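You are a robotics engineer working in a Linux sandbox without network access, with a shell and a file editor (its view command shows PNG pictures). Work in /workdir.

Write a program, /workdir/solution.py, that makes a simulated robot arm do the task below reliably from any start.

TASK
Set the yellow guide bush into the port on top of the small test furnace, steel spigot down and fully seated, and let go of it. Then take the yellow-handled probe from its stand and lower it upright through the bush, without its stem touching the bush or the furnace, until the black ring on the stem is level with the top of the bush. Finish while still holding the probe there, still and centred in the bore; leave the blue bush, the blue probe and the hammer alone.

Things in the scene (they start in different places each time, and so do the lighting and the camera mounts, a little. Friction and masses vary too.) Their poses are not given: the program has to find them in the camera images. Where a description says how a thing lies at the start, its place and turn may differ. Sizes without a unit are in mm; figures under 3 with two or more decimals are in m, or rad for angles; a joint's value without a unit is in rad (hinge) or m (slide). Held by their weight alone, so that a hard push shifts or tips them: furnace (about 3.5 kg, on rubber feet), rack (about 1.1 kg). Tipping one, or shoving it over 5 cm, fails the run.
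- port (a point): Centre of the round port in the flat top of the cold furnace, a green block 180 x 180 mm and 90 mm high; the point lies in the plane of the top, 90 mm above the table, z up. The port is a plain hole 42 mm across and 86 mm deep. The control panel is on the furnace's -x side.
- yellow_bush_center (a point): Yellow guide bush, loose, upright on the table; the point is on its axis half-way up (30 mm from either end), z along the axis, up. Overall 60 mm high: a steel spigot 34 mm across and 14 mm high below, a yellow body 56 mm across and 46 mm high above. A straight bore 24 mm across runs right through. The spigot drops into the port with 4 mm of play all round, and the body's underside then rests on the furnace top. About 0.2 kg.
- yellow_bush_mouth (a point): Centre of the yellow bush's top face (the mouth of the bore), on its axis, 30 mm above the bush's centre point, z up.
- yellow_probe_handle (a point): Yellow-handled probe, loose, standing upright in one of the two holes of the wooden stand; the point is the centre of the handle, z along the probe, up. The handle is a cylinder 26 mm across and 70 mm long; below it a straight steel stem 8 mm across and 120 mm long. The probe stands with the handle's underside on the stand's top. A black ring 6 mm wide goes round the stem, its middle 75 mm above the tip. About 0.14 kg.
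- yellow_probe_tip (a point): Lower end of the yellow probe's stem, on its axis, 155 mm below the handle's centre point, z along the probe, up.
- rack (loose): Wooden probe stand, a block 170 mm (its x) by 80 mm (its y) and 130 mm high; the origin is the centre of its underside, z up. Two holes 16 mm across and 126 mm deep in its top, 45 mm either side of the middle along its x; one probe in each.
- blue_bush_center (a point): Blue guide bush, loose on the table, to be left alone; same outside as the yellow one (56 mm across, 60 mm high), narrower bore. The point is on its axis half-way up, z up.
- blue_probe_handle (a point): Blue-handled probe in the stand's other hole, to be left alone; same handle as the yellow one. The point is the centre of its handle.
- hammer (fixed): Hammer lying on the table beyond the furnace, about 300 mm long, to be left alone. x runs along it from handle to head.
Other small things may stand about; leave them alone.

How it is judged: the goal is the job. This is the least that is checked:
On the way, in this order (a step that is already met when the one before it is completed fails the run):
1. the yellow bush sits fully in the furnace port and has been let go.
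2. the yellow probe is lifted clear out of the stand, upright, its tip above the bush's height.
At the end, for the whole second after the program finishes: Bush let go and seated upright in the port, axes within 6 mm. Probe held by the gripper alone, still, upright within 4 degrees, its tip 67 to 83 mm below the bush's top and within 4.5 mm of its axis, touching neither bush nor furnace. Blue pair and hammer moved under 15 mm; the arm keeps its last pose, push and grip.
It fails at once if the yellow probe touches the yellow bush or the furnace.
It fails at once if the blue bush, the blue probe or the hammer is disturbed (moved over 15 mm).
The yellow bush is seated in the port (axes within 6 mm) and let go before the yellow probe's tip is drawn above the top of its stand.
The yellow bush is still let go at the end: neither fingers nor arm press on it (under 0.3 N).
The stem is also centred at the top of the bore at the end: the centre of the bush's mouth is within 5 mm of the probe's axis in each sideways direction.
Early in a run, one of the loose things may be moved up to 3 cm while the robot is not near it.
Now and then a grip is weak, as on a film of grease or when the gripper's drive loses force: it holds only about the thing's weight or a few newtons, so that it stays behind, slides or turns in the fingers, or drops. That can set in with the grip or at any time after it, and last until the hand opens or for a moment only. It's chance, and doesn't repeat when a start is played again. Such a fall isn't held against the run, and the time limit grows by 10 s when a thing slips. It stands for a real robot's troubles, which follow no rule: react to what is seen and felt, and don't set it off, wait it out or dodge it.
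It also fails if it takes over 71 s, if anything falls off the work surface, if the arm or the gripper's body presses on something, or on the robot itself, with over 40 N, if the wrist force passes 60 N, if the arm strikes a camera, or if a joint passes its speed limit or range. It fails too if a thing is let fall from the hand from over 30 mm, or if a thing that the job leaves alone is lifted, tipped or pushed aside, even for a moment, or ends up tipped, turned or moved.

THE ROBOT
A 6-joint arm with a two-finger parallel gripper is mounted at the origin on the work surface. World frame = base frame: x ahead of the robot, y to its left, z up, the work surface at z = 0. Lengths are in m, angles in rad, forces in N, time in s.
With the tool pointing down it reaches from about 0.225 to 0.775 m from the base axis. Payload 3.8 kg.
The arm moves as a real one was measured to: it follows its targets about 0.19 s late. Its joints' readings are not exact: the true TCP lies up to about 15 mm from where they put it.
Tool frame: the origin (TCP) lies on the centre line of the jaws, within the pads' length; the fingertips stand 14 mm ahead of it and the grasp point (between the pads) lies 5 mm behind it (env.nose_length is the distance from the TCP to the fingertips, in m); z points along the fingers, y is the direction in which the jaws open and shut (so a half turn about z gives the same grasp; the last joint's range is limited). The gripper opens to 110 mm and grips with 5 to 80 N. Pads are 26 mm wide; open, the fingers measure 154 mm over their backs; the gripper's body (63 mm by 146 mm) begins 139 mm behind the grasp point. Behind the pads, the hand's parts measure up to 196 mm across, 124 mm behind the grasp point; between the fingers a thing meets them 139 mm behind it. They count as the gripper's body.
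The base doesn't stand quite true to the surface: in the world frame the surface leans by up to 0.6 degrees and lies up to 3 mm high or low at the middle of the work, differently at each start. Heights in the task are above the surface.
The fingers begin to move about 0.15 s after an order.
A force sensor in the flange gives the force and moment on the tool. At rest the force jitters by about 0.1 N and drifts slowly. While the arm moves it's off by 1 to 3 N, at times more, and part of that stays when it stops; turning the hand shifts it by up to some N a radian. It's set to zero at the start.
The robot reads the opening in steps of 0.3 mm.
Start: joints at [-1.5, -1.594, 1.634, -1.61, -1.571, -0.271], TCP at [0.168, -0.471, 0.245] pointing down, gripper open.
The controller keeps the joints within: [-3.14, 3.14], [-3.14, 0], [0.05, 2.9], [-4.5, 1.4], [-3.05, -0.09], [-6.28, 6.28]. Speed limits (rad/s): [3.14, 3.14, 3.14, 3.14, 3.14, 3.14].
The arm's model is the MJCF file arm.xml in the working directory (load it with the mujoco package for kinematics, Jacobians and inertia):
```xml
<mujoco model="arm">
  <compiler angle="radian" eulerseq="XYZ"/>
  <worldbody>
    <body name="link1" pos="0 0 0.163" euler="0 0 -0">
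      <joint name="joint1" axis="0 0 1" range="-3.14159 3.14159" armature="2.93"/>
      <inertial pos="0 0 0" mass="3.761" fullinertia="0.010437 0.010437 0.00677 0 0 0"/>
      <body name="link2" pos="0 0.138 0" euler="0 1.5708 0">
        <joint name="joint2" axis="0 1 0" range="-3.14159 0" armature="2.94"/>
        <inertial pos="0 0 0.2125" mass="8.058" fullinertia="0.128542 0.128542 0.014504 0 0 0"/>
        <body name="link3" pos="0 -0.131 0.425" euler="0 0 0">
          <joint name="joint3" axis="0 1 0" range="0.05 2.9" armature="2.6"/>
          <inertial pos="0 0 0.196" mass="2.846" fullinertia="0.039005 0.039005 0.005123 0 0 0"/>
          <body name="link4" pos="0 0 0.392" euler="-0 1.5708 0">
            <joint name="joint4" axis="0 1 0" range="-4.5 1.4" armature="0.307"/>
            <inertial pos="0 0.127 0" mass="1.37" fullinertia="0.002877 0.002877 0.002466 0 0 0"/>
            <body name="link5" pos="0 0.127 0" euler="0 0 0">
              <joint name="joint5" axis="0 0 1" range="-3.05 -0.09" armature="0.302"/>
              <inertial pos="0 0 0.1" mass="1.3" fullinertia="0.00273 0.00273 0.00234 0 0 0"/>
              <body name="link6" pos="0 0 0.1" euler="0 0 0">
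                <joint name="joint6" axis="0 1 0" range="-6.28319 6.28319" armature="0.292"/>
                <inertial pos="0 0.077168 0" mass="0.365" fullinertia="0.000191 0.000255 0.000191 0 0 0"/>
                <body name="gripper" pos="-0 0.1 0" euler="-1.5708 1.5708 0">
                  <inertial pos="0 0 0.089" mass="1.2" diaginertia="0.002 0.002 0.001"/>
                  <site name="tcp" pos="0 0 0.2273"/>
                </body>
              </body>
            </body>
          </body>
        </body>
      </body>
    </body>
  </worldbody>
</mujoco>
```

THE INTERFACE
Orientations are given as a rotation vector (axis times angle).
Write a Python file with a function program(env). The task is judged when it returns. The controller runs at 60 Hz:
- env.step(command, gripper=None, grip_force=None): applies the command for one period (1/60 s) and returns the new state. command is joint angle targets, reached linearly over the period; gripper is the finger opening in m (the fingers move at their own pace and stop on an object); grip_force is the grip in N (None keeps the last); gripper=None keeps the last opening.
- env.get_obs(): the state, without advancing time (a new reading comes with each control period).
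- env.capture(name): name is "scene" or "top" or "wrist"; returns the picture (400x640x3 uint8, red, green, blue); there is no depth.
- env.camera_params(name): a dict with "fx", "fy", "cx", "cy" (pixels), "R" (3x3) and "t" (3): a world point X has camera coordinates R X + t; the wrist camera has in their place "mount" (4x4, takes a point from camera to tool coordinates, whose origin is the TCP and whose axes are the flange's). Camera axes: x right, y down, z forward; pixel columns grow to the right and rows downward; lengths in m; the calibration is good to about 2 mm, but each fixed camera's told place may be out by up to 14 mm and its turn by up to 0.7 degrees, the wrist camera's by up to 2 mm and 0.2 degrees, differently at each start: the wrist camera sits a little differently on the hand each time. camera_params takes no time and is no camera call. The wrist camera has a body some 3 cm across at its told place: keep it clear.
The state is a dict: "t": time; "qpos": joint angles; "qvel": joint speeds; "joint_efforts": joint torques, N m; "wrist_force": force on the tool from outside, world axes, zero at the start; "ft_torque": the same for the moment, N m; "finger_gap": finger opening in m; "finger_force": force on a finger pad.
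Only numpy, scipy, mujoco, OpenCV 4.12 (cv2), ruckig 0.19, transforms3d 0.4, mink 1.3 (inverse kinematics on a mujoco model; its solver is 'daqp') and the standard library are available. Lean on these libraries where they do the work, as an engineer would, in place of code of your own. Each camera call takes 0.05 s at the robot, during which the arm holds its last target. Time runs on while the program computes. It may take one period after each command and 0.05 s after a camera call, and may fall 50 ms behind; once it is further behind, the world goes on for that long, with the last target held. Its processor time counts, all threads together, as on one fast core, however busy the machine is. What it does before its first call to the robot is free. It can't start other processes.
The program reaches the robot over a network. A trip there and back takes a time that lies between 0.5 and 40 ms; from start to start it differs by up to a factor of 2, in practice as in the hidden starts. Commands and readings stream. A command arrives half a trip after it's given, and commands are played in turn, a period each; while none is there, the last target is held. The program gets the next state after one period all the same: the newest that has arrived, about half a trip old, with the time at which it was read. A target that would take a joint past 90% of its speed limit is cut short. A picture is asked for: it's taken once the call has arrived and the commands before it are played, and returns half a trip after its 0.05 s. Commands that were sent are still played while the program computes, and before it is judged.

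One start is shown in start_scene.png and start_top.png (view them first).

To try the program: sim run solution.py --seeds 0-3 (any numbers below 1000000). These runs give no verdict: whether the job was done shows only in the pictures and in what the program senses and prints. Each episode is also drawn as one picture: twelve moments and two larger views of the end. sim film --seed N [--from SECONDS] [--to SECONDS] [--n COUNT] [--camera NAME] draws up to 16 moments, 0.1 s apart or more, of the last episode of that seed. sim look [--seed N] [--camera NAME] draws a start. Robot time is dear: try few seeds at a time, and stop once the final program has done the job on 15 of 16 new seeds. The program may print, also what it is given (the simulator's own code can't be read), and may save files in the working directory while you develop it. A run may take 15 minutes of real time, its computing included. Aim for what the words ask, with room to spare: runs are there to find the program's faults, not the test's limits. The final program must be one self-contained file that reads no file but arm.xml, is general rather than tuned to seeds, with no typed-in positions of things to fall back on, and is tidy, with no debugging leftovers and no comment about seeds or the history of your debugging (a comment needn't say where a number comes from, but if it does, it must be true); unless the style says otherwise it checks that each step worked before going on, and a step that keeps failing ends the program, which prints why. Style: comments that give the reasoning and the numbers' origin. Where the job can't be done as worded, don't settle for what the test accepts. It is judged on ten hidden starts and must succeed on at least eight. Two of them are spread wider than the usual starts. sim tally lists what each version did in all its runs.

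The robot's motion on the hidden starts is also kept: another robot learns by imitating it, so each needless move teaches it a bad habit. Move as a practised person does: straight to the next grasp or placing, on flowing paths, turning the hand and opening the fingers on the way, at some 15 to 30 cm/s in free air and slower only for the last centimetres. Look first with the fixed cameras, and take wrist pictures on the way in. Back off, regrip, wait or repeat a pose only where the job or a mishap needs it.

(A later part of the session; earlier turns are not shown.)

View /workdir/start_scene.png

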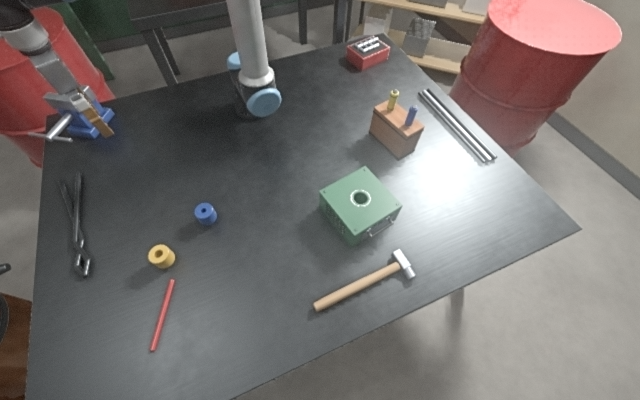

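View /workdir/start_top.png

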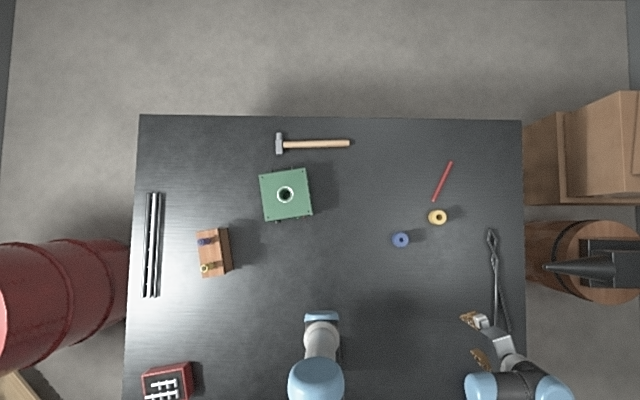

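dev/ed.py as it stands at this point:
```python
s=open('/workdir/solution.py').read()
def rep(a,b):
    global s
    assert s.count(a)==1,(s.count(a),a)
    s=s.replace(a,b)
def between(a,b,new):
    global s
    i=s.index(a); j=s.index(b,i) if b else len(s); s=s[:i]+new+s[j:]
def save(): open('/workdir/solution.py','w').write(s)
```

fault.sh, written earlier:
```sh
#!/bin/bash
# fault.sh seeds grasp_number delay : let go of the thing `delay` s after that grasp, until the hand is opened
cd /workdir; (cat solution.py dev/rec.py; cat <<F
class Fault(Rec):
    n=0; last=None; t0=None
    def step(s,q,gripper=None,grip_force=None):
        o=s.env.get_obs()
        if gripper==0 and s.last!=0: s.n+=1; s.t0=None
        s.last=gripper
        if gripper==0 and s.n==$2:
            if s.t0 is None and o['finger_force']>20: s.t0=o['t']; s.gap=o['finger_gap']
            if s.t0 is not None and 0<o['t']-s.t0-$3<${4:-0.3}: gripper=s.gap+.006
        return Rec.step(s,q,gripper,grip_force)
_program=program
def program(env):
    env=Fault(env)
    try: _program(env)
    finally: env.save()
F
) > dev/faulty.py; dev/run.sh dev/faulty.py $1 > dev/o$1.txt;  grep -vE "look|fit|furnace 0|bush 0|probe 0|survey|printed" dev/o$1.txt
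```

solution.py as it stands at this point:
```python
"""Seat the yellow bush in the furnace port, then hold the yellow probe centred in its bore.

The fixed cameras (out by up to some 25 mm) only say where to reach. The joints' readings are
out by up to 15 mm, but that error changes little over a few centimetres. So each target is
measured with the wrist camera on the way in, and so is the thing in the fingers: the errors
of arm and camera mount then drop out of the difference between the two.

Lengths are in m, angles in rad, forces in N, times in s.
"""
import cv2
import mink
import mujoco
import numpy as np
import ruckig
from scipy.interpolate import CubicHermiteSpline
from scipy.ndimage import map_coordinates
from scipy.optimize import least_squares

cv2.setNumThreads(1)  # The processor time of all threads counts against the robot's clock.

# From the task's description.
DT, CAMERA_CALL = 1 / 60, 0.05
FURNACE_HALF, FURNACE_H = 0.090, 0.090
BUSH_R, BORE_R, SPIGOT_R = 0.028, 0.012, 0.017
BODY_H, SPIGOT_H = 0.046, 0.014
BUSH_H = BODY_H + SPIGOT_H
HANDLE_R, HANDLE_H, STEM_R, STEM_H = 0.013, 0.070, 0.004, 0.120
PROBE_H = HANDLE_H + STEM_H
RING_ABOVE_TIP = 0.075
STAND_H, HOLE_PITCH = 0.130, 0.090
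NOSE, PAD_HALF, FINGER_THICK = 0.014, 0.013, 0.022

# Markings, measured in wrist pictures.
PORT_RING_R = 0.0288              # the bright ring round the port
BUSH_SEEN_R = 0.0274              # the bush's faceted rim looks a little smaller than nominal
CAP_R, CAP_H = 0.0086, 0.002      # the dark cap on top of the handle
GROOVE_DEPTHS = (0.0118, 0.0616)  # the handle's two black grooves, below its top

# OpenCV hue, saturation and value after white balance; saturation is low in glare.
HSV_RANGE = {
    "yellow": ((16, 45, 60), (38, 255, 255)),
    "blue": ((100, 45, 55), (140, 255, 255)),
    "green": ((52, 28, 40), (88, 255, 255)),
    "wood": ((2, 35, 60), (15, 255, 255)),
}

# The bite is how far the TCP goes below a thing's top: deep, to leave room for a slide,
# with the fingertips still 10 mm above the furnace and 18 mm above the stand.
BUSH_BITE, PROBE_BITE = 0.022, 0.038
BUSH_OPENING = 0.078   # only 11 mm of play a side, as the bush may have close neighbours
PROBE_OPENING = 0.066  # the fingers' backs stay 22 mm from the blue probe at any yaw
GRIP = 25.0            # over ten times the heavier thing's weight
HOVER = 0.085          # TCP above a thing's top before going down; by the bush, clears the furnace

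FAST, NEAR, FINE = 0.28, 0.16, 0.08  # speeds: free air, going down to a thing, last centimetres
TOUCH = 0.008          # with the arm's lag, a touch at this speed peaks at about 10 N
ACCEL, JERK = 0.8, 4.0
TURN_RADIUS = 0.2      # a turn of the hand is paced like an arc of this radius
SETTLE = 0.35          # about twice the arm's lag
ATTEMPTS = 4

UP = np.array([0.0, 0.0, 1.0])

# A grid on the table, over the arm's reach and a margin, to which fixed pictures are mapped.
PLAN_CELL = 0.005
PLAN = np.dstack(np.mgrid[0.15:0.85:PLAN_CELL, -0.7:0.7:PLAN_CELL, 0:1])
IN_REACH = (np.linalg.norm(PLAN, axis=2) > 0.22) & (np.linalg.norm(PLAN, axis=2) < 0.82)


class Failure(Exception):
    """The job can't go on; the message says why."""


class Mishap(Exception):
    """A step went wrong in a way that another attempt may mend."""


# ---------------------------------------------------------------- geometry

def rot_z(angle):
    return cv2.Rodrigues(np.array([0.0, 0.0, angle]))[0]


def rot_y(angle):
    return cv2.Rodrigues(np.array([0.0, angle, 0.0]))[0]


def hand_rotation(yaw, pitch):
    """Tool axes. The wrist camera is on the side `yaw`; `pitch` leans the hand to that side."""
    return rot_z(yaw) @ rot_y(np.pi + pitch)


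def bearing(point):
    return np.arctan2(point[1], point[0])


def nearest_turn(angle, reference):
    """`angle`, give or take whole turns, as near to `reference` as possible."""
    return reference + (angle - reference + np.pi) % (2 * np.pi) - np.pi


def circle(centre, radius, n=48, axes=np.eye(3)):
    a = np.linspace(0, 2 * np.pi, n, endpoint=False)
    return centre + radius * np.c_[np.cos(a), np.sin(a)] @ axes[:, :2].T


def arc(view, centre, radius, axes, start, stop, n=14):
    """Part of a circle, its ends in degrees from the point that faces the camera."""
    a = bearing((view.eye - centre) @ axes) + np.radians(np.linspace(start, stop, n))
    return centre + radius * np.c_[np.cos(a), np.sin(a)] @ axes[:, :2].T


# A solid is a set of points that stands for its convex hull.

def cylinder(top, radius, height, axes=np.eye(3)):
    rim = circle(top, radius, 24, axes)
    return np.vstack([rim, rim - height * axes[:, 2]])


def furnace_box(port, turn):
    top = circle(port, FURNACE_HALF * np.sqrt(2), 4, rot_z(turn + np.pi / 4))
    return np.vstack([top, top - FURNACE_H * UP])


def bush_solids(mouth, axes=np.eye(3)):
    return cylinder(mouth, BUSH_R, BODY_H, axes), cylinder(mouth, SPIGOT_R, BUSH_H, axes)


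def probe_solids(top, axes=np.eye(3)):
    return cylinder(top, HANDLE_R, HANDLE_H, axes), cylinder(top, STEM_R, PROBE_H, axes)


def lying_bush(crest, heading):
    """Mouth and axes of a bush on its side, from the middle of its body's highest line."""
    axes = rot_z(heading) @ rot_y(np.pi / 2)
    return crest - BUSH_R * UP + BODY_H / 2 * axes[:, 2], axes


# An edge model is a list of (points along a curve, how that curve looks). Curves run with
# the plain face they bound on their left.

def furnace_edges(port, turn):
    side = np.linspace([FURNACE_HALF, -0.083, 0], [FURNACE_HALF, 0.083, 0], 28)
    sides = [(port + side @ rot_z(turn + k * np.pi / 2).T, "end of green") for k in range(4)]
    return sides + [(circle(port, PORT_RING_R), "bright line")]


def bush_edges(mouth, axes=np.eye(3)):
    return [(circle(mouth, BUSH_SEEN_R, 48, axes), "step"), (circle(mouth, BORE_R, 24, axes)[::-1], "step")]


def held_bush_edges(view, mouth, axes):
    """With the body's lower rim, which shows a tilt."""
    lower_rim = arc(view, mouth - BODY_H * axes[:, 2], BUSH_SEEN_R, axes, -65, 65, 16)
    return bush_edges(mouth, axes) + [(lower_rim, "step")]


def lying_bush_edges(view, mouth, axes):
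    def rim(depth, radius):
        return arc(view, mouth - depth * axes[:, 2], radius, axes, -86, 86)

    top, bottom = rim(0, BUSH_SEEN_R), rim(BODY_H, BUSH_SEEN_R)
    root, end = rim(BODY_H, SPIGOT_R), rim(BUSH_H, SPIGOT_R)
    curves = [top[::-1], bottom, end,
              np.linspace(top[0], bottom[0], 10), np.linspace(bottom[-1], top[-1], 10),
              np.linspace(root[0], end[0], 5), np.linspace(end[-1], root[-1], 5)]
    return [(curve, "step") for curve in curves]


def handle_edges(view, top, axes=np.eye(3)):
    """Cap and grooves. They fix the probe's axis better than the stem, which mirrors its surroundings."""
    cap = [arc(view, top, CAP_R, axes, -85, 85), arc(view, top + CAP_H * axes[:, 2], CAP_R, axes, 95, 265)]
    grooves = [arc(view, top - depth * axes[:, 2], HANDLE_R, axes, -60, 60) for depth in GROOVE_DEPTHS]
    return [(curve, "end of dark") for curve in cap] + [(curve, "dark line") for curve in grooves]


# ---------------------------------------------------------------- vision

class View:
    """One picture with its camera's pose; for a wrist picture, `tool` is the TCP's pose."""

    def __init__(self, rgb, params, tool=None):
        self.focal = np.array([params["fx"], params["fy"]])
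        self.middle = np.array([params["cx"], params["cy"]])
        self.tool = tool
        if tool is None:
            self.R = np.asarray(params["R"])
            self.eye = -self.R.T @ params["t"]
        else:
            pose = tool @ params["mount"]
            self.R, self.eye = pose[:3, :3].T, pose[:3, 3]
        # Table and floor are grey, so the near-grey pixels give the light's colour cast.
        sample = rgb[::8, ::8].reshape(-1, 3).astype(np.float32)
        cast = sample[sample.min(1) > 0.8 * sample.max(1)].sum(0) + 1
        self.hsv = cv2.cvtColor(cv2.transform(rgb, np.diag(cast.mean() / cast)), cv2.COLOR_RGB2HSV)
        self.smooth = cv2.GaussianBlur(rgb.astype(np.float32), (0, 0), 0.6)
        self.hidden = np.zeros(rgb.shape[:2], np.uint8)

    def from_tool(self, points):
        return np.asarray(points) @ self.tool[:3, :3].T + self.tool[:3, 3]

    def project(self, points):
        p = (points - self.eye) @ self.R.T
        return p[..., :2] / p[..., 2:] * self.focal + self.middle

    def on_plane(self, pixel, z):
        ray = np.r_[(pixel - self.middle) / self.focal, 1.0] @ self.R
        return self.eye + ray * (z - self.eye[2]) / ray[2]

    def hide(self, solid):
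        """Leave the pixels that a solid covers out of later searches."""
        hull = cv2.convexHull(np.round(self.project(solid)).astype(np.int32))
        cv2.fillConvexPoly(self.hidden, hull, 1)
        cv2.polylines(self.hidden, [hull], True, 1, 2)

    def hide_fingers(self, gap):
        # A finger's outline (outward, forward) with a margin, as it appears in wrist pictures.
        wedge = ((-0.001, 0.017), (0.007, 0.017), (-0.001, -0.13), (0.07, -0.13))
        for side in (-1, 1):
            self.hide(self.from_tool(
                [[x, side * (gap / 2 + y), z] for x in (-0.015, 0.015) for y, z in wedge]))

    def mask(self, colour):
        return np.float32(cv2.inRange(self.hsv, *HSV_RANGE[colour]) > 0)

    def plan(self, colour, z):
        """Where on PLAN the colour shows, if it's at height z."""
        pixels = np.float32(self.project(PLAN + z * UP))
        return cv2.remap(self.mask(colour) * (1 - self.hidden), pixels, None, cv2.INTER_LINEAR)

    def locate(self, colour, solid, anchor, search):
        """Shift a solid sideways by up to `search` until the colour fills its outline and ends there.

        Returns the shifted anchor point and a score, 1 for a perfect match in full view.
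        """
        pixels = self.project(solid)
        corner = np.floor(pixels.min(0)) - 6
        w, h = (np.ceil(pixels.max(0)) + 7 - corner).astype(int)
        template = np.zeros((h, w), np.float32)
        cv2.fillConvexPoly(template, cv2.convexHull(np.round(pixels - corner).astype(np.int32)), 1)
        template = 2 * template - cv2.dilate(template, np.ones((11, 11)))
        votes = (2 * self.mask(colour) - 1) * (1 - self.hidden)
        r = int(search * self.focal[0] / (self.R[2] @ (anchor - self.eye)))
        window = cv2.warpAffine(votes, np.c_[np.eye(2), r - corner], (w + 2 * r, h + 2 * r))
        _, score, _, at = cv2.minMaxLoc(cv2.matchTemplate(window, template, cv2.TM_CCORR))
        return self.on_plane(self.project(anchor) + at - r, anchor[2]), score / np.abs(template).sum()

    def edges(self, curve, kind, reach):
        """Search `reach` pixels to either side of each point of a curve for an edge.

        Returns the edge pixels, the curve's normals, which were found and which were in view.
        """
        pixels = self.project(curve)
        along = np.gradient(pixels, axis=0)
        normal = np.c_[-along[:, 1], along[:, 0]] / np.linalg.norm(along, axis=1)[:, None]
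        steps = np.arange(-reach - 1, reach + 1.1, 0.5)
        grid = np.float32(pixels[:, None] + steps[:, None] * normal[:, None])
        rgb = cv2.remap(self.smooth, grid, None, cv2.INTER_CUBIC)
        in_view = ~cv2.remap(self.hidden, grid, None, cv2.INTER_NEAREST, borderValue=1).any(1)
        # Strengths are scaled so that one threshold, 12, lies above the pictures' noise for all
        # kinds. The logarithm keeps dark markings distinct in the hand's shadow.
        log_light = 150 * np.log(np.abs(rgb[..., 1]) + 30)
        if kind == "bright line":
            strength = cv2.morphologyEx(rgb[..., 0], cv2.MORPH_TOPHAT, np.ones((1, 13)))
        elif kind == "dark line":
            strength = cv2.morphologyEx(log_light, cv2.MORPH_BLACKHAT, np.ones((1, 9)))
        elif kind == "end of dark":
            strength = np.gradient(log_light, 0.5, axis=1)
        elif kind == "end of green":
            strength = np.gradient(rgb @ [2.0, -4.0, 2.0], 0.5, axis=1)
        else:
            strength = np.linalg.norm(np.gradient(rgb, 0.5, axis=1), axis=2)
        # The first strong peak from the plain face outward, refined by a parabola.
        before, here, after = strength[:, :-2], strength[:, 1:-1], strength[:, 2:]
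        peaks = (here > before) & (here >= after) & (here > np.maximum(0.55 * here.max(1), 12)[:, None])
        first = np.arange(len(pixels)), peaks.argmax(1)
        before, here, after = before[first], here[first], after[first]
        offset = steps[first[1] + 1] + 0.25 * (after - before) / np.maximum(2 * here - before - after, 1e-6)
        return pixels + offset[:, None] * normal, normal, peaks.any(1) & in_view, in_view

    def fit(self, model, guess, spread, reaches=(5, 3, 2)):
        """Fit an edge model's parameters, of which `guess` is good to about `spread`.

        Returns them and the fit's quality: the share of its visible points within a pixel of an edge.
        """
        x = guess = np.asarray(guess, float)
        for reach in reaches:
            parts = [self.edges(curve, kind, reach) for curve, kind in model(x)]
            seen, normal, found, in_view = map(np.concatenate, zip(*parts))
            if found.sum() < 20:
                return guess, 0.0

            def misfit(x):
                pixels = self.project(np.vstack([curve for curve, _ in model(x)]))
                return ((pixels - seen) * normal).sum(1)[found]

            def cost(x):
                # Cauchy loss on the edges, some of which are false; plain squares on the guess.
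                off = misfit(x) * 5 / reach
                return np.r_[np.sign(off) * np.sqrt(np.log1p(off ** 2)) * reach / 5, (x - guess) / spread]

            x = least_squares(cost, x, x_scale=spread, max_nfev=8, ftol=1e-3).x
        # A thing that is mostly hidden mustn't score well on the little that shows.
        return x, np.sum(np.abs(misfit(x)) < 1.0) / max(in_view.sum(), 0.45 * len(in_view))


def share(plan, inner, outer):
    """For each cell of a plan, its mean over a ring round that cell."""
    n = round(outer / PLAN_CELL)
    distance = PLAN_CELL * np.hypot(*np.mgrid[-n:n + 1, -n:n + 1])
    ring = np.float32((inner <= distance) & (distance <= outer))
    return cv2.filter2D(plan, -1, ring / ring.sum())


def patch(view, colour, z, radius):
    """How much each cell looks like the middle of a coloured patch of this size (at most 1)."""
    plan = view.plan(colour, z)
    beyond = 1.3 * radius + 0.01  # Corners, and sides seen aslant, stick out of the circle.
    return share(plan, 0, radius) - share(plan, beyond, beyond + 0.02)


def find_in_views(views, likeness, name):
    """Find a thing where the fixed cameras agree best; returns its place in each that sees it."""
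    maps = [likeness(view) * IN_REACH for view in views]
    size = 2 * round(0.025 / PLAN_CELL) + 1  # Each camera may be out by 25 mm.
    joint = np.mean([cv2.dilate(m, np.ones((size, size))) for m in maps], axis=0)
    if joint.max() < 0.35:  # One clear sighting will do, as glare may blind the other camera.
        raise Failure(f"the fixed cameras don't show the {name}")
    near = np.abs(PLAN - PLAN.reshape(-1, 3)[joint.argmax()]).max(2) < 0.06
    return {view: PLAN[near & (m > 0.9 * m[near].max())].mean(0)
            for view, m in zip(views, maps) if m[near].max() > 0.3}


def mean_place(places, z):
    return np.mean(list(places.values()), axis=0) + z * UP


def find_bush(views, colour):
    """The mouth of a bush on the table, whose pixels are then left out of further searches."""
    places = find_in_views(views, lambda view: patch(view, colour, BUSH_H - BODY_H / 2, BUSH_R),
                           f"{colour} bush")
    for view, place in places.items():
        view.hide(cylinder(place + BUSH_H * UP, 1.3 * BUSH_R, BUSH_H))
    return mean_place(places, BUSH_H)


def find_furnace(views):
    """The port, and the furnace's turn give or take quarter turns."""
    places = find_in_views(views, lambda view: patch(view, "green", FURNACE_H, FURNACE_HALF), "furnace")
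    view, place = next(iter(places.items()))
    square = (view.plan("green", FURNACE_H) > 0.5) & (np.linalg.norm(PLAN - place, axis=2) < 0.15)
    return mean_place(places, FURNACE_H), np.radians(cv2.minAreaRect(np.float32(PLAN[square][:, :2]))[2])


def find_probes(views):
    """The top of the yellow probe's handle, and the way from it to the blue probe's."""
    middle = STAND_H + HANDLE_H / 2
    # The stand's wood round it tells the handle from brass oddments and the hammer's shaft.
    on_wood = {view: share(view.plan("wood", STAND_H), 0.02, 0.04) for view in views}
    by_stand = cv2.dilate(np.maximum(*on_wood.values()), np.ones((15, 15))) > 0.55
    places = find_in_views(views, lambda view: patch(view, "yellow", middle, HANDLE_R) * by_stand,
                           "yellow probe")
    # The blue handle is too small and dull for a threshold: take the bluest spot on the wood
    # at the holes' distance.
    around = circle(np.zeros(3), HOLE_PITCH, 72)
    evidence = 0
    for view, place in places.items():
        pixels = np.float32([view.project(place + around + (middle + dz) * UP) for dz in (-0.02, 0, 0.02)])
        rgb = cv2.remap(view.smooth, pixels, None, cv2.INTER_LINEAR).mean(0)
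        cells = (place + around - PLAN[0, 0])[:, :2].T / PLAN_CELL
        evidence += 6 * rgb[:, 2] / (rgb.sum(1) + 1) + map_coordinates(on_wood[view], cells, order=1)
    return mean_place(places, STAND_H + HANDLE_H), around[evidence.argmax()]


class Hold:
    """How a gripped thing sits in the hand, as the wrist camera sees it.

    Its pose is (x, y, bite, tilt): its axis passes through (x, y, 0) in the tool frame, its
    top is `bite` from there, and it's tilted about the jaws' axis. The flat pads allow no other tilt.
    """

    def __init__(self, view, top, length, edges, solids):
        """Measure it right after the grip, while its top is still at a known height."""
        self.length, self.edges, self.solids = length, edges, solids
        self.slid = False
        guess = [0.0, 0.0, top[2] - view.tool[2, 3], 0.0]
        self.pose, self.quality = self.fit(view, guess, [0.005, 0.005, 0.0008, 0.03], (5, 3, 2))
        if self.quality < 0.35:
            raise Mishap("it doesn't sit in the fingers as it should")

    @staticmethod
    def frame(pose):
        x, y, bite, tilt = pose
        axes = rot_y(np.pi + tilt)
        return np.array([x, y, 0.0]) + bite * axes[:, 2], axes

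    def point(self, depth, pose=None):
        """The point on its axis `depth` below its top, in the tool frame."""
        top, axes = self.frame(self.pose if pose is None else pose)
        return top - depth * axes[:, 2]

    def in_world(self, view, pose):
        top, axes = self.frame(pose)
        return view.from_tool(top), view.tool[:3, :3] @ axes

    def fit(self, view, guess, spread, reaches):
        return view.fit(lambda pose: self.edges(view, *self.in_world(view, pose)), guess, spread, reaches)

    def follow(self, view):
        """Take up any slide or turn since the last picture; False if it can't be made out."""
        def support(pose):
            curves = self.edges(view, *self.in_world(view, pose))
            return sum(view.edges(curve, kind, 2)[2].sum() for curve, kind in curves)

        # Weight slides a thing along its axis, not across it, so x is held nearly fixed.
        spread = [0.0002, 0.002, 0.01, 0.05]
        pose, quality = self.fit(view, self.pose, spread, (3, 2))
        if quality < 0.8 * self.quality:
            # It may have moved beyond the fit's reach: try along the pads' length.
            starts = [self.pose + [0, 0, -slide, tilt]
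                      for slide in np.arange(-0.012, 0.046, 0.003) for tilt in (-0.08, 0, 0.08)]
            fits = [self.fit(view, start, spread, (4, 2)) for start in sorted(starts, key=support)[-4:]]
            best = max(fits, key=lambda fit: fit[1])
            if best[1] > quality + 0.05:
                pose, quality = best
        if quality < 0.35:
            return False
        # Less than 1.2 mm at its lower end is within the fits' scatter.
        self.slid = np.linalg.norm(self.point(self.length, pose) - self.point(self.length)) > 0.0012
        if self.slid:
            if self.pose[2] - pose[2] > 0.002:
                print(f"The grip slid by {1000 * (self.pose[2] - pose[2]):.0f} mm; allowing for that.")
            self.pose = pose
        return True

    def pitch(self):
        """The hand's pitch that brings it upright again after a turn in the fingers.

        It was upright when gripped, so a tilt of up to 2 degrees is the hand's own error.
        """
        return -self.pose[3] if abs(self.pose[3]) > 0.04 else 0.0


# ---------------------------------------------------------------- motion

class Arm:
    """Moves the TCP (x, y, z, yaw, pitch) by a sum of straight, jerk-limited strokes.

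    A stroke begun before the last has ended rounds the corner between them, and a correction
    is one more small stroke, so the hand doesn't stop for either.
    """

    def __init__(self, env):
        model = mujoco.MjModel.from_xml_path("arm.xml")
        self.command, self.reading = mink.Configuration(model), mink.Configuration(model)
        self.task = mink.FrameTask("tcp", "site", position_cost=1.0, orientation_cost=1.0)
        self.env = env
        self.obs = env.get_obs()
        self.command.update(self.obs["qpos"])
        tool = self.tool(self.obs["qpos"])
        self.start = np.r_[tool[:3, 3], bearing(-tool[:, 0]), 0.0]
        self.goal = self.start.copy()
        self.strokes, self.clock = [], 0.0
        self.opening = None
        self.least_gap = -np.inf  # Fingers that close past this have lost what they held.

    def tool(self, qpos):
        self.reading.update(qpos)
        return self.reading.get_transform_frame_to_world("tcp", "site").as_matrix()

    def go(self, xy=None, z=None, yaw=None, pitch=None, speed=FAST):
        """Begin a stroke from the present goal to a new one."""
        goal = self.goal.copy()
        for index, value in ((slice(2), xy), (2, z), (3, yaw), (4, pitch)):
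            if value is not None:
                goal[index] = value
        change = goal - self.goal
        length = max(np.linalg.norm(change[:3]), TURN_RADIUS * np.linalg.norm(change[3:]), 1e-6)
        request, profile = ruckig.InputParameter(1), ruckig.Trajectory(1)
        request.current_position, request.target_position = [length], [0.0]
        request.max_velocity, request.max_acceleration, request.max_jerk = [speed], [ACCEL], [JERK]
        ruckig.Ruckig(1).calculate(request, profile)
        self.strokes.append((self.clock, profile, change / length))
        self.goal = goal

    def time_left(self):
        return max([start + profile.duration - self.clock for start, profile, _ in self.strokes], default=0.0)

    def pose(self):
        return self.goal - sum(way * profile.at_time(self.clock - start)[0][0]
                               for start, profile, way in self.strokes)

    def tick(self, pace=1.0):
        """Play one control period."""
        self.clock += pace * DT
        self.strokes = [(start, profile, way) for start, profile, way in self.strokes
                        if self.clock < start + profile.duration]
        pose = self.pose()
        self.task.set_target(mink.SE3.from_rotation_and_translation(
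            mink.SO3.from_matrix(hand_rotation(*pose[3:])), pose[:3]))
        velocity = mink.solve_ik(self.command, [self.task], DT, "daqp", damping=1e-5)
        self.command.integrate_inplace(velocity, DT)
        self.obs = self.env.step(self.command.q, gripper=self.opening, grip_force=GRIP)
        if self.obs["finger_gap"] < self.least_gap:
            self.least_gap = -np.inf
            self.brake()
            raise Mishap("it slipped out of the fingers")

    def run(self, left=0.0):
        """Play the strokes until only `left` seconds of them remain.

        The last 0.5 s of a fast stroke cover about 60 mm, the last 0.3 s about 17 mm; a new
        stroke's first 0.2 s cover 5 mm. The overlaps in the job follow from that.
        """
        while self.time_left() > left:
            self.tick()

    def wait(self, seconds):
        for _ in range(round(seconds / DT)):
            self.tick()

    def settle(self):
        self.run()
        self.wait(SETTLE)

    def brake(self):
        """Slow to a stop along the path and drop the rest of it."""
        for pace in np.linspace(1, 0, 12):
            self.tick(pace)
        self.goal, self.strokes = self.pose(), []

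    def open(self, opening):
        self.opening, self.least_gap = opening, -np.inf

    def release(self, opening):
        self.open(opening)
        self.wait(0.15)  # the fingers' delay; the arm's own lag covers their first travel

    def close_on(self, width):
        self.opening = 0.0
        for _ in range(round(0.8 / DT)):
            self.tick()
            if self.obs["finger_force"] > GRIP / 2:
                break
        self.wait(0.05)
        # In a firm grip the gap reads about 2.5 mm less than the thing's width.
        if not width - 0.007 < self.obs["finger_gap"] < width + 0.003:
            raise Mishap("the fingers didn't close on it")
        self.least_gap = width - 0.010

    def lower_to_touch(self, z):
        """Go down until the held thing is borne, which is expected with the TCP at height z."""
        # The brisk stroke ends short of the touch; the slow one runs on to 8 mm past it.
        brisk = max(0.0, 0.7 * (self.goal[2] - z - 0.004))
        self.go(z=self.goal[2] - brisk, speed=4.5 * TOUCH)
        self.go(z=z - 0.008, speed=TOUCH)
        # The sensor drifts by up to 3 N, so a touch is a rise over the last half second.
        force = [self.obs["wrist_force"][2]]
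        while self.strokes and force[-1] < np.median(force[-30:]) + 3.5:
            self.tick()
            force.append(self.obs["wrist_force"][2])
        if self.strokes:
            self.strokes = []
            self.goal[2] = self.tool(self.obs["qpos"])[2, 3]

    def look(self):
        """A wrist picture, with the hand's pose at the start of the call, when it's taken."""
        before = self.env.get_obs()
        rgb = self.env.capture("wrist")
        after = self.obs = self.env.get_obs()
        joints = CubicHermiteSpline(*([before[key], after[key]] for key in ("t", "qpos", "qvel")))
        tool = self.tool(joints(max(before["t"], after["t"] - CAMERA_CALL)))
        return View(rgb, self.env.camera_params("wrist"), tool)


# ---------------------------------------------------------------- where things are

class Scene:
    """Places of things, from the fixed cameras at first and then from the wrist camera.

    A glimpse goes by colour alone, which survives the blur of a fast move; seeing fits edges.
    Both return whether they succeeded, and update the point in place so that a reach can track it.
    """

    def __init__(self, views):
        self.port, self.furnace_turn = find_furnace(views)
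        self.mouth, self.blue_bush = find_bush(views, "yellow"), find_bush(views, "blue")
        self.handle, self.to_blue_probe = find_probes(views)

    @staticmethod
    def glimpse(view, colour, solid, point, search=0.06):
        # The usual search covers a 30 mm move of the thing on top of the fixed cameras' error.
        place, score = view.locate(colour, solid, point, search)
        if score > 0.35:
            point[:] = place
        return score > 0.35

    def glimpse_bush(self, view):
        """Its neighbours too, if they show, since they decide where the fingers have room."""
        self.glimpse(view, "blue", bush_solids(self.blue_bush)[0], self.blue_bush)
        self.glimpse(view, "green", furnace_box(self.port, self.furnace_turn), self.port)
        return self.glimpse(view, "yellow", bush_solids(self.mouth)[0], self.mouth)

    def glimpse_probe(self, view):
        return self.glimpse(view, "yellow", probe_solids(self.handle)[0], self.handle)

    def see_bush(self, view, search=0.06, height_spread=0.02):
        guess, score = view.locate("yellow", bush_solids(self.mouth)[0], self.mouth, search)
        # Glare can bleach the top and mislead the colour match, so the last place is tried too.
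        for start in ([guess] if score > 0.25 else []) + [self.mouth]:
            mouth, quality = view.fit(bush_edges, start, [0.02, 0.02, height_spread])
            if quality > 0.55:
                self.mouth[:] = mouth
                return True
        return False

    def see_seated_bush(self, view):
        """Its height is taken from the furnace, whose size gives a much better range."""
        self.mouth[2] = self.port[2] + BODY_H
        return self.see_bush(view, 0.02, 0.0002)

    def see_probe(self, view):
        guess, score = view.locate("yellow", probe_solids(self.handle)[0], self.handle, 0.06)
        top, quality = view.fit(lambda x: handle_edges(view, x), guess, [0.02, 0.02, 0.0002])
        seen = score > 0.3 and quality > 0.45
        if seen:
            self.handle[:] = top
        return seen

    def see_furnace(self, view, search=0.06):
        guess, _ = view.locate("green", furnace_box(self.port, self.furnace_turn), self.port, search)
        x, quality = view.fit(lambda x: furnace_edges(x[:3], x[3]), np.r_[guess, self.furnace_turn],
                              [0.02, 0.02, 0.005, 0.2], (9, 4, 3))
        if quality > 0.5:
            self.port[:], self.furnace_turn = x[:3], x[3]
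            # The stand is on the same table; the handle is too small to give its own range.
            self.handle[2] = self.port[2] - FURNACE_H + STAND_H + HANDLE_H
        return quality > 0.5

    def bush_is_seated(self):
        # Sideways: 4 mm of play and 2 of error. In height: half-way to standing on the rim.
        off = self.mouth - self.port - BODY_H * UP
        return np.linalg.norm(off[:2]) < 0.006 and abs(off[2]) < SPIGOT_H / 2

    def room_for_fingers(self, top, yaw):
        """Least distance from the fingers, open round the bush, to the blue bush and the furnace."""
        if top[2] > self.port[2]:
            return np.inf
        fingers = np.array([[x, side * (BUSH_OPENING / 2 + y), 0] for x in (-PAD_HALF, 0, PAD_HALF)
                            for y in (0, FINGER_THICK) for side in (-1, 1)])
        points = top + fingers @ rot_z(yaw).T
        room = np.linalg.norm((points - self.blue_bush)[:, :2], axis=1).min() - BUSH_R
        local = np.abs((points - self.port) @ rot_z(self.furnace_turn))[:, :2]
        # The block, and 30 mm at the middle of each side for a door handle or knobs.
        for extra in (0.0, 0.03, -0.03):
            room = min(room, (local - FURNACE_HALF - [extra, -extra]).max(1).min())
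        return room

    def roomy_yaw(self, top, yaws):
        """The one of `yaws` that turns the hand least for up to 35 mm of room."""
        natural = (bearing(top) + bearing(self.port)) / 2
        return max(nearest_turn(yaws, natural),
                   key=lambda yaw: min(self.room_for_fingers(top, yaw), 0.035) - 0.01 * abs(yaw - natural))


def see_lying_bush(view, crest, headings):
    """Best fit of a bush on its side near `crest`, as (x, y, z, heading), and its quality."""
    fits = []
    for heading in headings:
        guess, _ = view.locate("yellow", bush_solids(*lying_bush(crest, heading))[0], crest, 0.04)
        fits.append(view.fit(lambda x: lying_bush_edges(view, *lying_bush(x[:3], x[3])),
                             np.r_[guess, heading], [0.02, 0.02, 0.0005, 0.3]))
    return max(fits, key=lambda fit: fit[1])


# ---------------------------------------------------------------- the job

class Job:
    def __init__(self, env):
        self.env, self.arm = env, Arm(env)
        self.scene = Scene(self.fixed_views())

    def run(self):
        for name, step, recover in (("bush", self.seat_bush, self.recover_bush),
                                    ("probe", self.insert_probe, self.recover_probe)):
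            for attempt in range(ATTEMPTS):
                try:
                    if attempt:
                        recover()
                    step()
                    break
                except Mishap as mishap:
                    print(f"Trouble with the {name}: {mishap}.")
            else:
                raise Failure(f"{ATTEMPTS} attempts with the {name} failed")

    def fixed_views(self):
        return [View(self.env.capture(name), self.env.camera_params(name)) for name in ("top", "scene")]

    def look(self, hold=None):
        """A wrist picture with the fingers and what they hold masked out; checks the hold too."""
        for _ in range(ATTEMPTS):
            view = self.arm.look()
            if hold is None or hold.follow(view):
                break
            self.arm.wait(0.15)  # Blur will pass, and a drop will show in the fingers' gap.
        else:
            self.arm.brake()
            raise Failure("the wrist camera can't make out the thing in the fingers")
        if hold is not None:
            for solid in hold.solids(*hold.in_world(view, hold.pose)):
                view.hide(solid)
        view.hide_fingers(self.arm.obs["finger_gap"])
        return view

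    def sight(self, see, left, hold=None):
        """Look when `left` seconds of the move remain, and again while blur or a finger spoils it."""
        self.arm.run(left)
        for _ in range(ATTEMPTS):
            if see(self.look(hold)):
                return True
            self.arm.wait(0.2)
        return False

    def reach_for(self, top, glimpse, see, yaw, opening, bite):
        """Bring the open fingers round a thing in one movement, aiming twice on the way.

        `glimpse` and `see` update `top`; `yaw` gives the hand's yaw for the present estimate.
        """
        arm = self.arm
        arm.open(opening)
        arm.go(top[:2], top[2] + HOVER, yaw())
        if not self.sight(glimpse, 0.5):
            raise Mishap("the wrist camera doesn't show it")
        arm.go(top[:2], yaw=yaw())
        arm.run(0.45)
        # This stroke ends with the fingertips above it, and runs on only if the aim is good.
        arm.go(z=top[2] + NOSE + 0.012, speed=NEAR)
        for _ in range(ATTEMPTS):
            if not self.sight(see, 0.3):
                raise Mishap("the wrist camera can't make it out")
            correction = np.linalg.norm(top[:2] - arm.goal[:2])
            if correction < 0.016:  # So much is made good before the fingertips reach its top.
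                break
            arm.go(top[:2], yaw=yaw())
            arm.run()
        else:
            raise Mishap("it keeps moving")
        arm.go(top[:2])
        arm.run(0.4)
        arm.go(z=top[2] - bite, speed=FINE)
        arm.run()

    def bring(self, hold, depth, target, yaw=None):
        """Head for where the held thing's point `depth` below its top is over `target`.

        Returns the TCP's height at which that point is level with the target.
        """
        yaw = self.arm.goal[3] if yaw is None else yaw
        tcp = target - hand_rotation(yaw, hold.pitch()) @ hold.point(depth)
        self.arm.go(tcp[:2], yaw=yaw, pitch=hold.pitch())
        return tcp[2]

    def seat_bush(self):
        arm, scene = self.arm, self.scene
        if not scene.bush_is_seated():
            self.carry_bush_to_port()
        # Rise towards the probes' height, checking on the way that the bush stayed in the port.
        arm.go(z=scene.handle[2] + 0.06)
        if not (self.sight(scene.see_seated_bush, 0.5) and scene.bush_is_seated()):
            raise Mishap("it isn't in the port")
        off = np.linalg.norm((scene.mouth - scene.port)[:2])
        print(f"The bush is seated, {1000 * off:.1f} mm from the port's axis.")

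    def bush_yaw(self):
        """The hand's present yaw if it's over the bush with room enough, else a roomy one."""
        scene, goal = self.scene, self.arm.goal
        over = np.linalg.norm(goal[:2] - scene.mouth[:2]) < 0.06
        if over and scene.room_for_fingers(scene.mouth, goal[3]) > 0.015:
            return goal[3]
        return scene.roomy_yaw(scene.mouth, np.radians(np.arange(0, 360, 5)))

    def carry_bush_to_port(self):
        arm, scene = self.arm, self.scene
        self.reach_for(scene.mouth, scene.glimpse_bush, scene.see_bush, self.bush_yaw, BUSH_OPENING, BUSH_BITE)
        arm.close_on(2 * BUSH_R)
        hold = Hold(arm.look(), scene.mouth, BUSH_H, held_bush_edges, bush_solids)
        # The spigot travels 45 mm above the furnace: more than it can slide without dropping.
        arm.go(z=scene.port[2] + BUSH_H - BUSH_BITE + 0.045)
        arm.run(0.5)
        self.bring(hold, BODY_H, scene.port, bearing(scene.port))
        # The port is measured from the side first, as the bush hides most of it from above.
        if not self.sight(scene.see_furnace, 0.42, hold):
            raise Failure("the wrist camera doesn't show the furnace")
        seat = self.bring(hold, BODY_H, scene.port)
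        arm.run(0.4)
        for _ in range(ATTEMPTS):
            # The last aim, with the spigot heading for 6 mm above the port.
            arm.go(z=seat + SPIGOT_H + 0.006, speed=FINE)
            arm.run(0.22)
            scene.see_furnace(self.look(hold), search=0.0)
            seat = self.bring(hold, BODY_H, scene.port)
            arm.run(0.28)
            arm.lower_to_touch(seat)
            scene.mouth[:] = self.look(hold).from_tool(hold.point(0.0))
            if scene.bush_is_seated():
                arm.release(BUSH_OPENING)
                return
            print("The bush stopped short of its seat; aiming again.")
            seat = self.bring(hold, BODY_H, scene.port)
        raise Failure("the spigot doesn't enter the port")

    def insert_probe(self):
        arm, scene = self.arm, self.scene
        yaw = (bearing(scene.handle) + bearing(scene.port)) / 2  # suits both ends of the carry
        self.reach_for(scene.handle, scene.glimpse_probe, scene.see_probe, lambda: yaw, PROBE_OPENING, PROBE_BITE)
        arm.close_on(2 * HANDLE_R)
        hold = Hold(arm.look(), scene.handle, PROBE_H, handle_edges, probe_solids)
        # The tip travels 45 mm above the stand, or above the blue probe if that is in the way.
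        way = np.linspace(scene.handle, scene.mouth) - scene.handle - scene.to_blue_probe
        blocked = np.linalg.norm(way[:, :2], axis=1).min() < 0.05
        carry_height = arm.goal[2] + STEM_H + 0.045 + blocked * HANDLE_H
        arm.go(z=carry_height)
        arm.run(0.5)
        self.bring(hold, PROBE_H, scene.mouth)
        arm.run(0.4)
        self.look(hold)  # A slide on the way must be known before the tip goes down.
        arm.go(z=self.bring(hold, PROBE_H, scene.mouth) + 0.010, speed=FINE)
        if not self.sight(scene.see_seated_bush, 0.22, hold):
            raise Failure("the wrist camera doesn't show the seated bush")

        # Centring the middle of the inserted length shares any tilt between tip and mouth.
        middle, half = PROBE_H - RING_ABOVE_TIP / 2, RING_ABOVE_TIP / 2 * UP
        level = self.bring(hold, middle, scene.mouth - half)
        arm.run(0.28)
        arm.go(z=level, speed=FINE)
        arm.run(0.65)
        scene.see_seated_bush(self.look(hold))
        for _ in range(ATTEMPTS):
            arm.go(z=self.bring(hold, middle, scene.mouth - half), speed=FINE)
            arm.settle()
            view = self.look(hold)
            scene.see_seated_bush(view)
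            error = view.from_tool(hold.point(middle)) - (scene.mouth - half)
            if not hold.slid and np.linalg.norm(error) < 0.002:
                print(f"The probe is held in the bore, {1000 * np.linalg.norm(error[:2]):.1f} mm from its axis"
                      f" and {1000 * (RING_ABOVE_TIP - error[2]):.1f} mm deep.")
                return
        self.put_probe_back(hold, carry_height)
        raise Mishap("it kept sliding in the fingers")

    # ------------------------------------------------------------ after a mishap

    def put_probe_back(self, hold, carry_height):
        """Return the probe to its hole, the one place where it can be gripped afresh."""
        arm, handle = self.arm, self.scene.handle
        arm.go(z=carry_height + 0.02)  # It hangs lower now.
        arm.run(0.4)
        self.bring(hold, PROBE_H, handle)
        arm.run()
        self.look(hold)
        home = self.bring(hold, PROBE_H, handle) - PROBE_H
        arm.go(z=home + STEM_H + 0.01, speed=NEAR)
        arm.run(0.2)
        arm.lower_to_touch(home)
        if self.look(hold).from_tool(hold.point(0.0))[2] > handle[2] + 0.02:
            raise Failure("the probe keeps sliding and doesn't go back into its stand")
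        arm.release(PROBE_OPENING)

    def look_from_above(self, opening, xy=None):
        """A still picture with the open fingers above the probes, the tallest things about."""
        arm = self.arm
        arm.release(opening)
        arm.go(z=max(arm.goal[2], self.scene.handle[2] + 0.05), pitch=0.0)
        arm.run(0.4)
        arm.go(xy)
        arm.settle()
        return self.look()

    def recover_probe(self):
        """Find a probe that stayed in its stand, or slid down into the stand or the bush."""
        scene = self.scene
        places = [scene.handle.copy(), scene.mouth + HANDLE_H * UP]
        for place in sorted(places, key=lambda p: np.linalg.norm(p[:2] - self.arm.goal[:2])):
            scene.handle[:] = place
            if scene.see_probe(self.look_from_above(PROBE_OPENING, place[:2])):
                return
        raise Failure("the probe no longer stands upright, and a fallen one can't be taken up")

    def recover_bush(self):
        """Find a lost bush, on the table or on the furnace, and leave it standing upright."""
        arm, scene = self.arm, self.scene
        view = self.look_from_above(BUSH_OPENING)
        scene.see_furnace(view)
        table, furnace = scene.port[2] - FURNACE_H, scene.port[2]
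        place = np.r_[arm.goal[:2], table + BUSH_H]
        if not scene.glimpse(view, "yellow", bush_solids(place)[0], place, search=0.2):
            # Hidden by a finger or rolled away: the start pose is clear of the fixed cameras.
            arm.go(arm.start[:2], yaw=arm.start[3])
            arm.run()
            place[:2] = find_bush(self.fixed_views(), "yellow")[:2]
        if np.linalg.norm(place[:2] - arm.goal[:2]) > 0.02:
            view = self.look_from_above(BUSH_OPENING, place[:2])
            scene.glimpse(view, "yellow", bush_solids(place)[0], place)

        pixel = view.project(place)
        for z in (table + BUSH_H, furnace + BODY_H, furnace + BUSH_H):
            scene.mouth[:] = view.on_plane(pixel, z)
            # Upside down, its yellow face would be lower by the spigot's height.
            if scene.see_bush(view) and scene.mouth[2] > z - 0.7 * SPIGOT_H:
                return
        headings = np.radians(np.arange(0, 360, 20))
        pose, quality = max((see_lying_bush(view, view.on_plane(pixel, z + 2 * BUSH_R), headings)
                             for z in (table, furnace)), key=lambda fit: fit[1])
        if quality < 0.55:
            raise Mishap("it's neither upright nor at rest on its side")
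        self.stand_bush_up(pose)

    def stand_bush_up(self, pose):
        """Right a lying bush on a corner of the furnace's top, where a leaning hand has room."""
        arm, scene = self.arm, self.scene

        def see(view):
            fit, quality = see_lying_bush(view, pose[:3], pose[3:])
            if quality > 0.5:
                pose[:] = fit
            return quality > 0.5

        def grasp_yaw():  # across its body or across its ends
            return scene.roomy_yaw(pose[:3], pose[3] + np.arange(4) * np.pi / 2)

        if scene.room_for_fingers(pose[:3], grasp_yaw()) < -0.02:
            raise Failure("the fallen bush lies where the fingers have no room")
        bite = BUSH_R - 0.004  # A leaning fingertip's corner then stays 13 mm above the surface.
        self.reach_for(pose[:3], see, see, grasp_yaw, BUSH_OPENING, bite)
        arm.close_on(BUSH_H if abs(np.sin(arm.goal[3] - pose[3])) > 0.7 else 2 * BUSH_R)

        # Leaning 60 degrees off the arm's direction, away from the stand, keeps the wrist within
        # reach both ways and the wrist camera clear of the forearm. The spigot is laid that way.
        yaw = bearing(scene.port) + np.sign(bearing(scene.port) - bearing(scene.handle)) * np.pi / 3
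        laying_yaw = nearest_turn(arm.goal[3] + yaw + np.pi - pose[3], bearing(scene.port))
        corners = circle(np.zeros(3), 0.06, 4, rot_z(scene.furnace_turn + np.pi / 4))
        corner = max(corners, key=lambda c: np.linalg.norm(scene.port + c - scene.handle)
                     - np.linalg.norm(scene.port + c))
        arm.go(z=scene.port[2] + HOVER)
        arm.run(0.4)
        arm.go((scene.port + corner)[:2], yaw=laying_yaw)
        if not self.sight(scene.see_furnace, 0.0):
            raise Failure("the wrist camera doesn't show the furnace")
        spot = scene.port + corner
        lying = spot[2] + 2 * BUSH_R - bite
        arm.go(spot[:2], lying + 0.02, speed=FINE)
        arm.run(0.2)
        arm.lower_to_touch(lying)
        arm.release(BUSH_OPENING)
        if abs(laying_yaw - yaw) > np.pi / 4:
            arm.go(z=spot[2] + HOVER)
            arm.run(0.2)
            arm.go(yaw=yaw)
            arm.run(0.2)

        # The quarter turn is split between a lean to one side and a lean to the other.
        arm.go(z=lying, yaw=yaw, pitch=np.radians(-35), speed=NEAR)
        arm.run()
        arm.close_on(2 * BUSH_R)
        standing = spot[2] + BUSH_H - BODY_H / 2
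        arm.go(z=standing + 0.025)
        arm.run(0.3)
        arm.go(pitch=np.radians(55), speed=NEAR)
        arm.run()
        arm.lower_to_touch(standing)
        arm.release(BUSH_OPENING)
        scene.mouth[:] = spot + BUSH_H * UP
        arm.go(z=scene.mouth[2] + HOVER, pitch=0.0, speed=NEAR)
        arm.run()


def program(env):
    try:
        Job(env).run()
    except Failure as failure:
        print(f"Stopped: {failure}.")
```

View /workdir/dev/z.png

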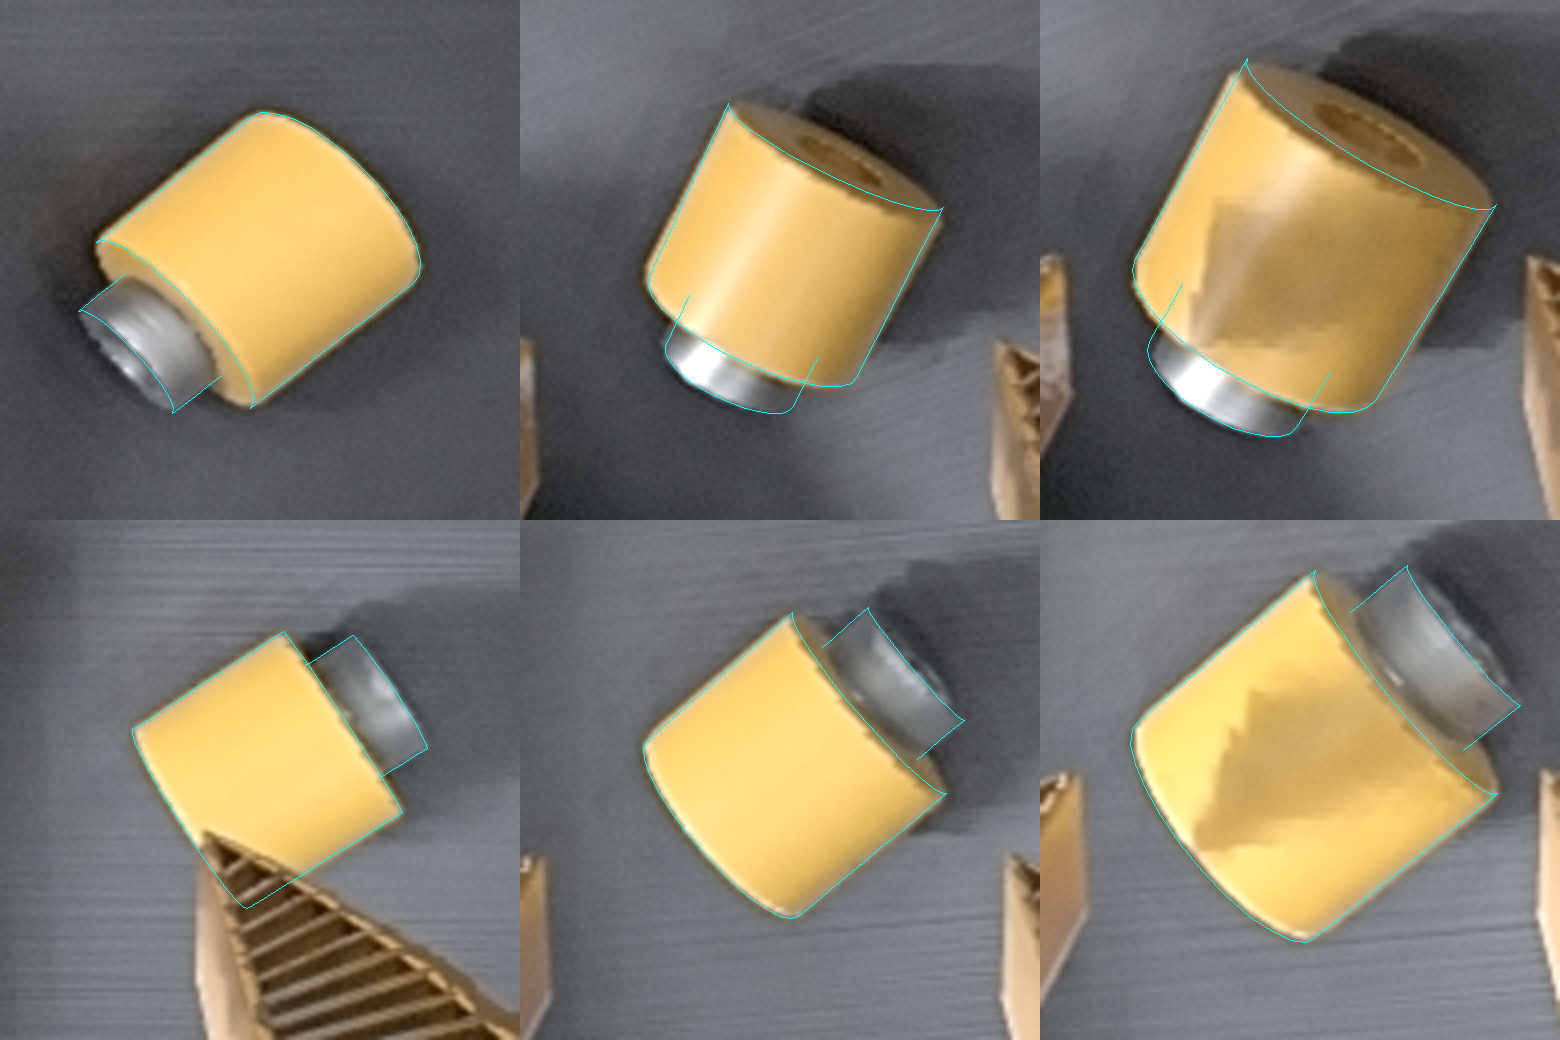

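```bash
cd /workdir/dev; python - <<'E'
from ed import *
rep('[0.02, 0.02, 0.0005, 0.3]','[0.02, 0.02, 0.002, 0.3]')
rep('''        if quality < 0.55:
            raise Mishap("it's n''','''        if quality < 0.45:
            raise Mishap("it's n''')
rep('''            if quality > 0.5:
                pose[:] = fit
            return quality > 0.5''','''            if quality > 0.4:
                pose[[0, 1, 3]] = fit[[0, 1, 3]]
            return quality > 0.4''')
rep('''        def grasp_yaw():''','''        def glimpse(view):
            return scene.glimpse(view, "yellow", bush_solids(*lying_bush(pose[:3], pose[3]))[0], pose[:3])

        def grasp_yaw():''')
rep('pose[:3], see, see,','pose[:3], glimpse, see,')
rep('def room_for_fingers(self, top, yaw):','def room_for_fingers(self, top, yaw, fittings=0.03):')
rep('''and 30 mm at the middle of each side for a door handle or knobs.
        for extra in (0.0, 0.03, -0.03)''','''and an allowance at the middle of each side for a door handle or knobs.
        for extra in (0.0, fittings, -fittings)''')
rep('grasp_yaw()) < -0.02','grasp_yaw(), fittings=0.0) < 0')
save()
E
cd ..; dev/fault.sh 26-27 1 1.15; dev/fault.sh 30 1 1.9
```

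```text
seed 26: ran (24.91 s, 0.21 s of it while the program computed)
  peaks (forces smoothed over 0.04 s; joint_speed as a share of its limit): {'wrist_N': 8.98, 'joint_speed': 0.44}
    Trouble with the bush: it slipped out of the fingers.
    The grip slid by 2 mm; allowing for that.
    touch 15.425 -1.4
    The bush is seated, 0.9 mm from the port's axis.
    The probe is held in the bore, 0.2 mm from its axis and 74.9 mm deep.
seed 27: ran (23.72 s, 0.2 s of it while the program computed)
  peaks (forces smoothed over 0.04 s; joint_speed as a share of its limit): {'wrist_N': 10.73, 'joint_speed': 0.44}
    Trouble with the bush: it slipped out of the fingers.
    touch 14.4833 -1.0
    The bush is seated, 0.5 mm from the port's axis.
    The probe is held in the bore, 0.3 mm from its axis and 74.9 mm deep.
seed 26 drawn, picture: /workdir/pics/film_41_26.png
seed 27 drawn, picture: /workdir/pics/film_41_27.png
2 run
seed 30: ran (41.08 s, 0.84 s of it while the program computed)
  peaks (forces smoothed over 0.04 s; joint_speed as a share of its limit): {'wrist_N': 7.86, 'joint_speed': 0.44}
    Trouble with the bush: it slipped out of the fingers.
    touch 15.3083 0.7
    touch 23.975 -6.3
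    touch 31.0333 -1.6
    The bush is seated, 0.8 mm from the port's axis.
    The grip slid by 4 mm; allowing for that.
    The probe is held in the bore, 0.2 mm from its axis and 75.0 mm deep.
seed 30 drawn, picture: /workdir/pics/film_42_30.png
1 run
```

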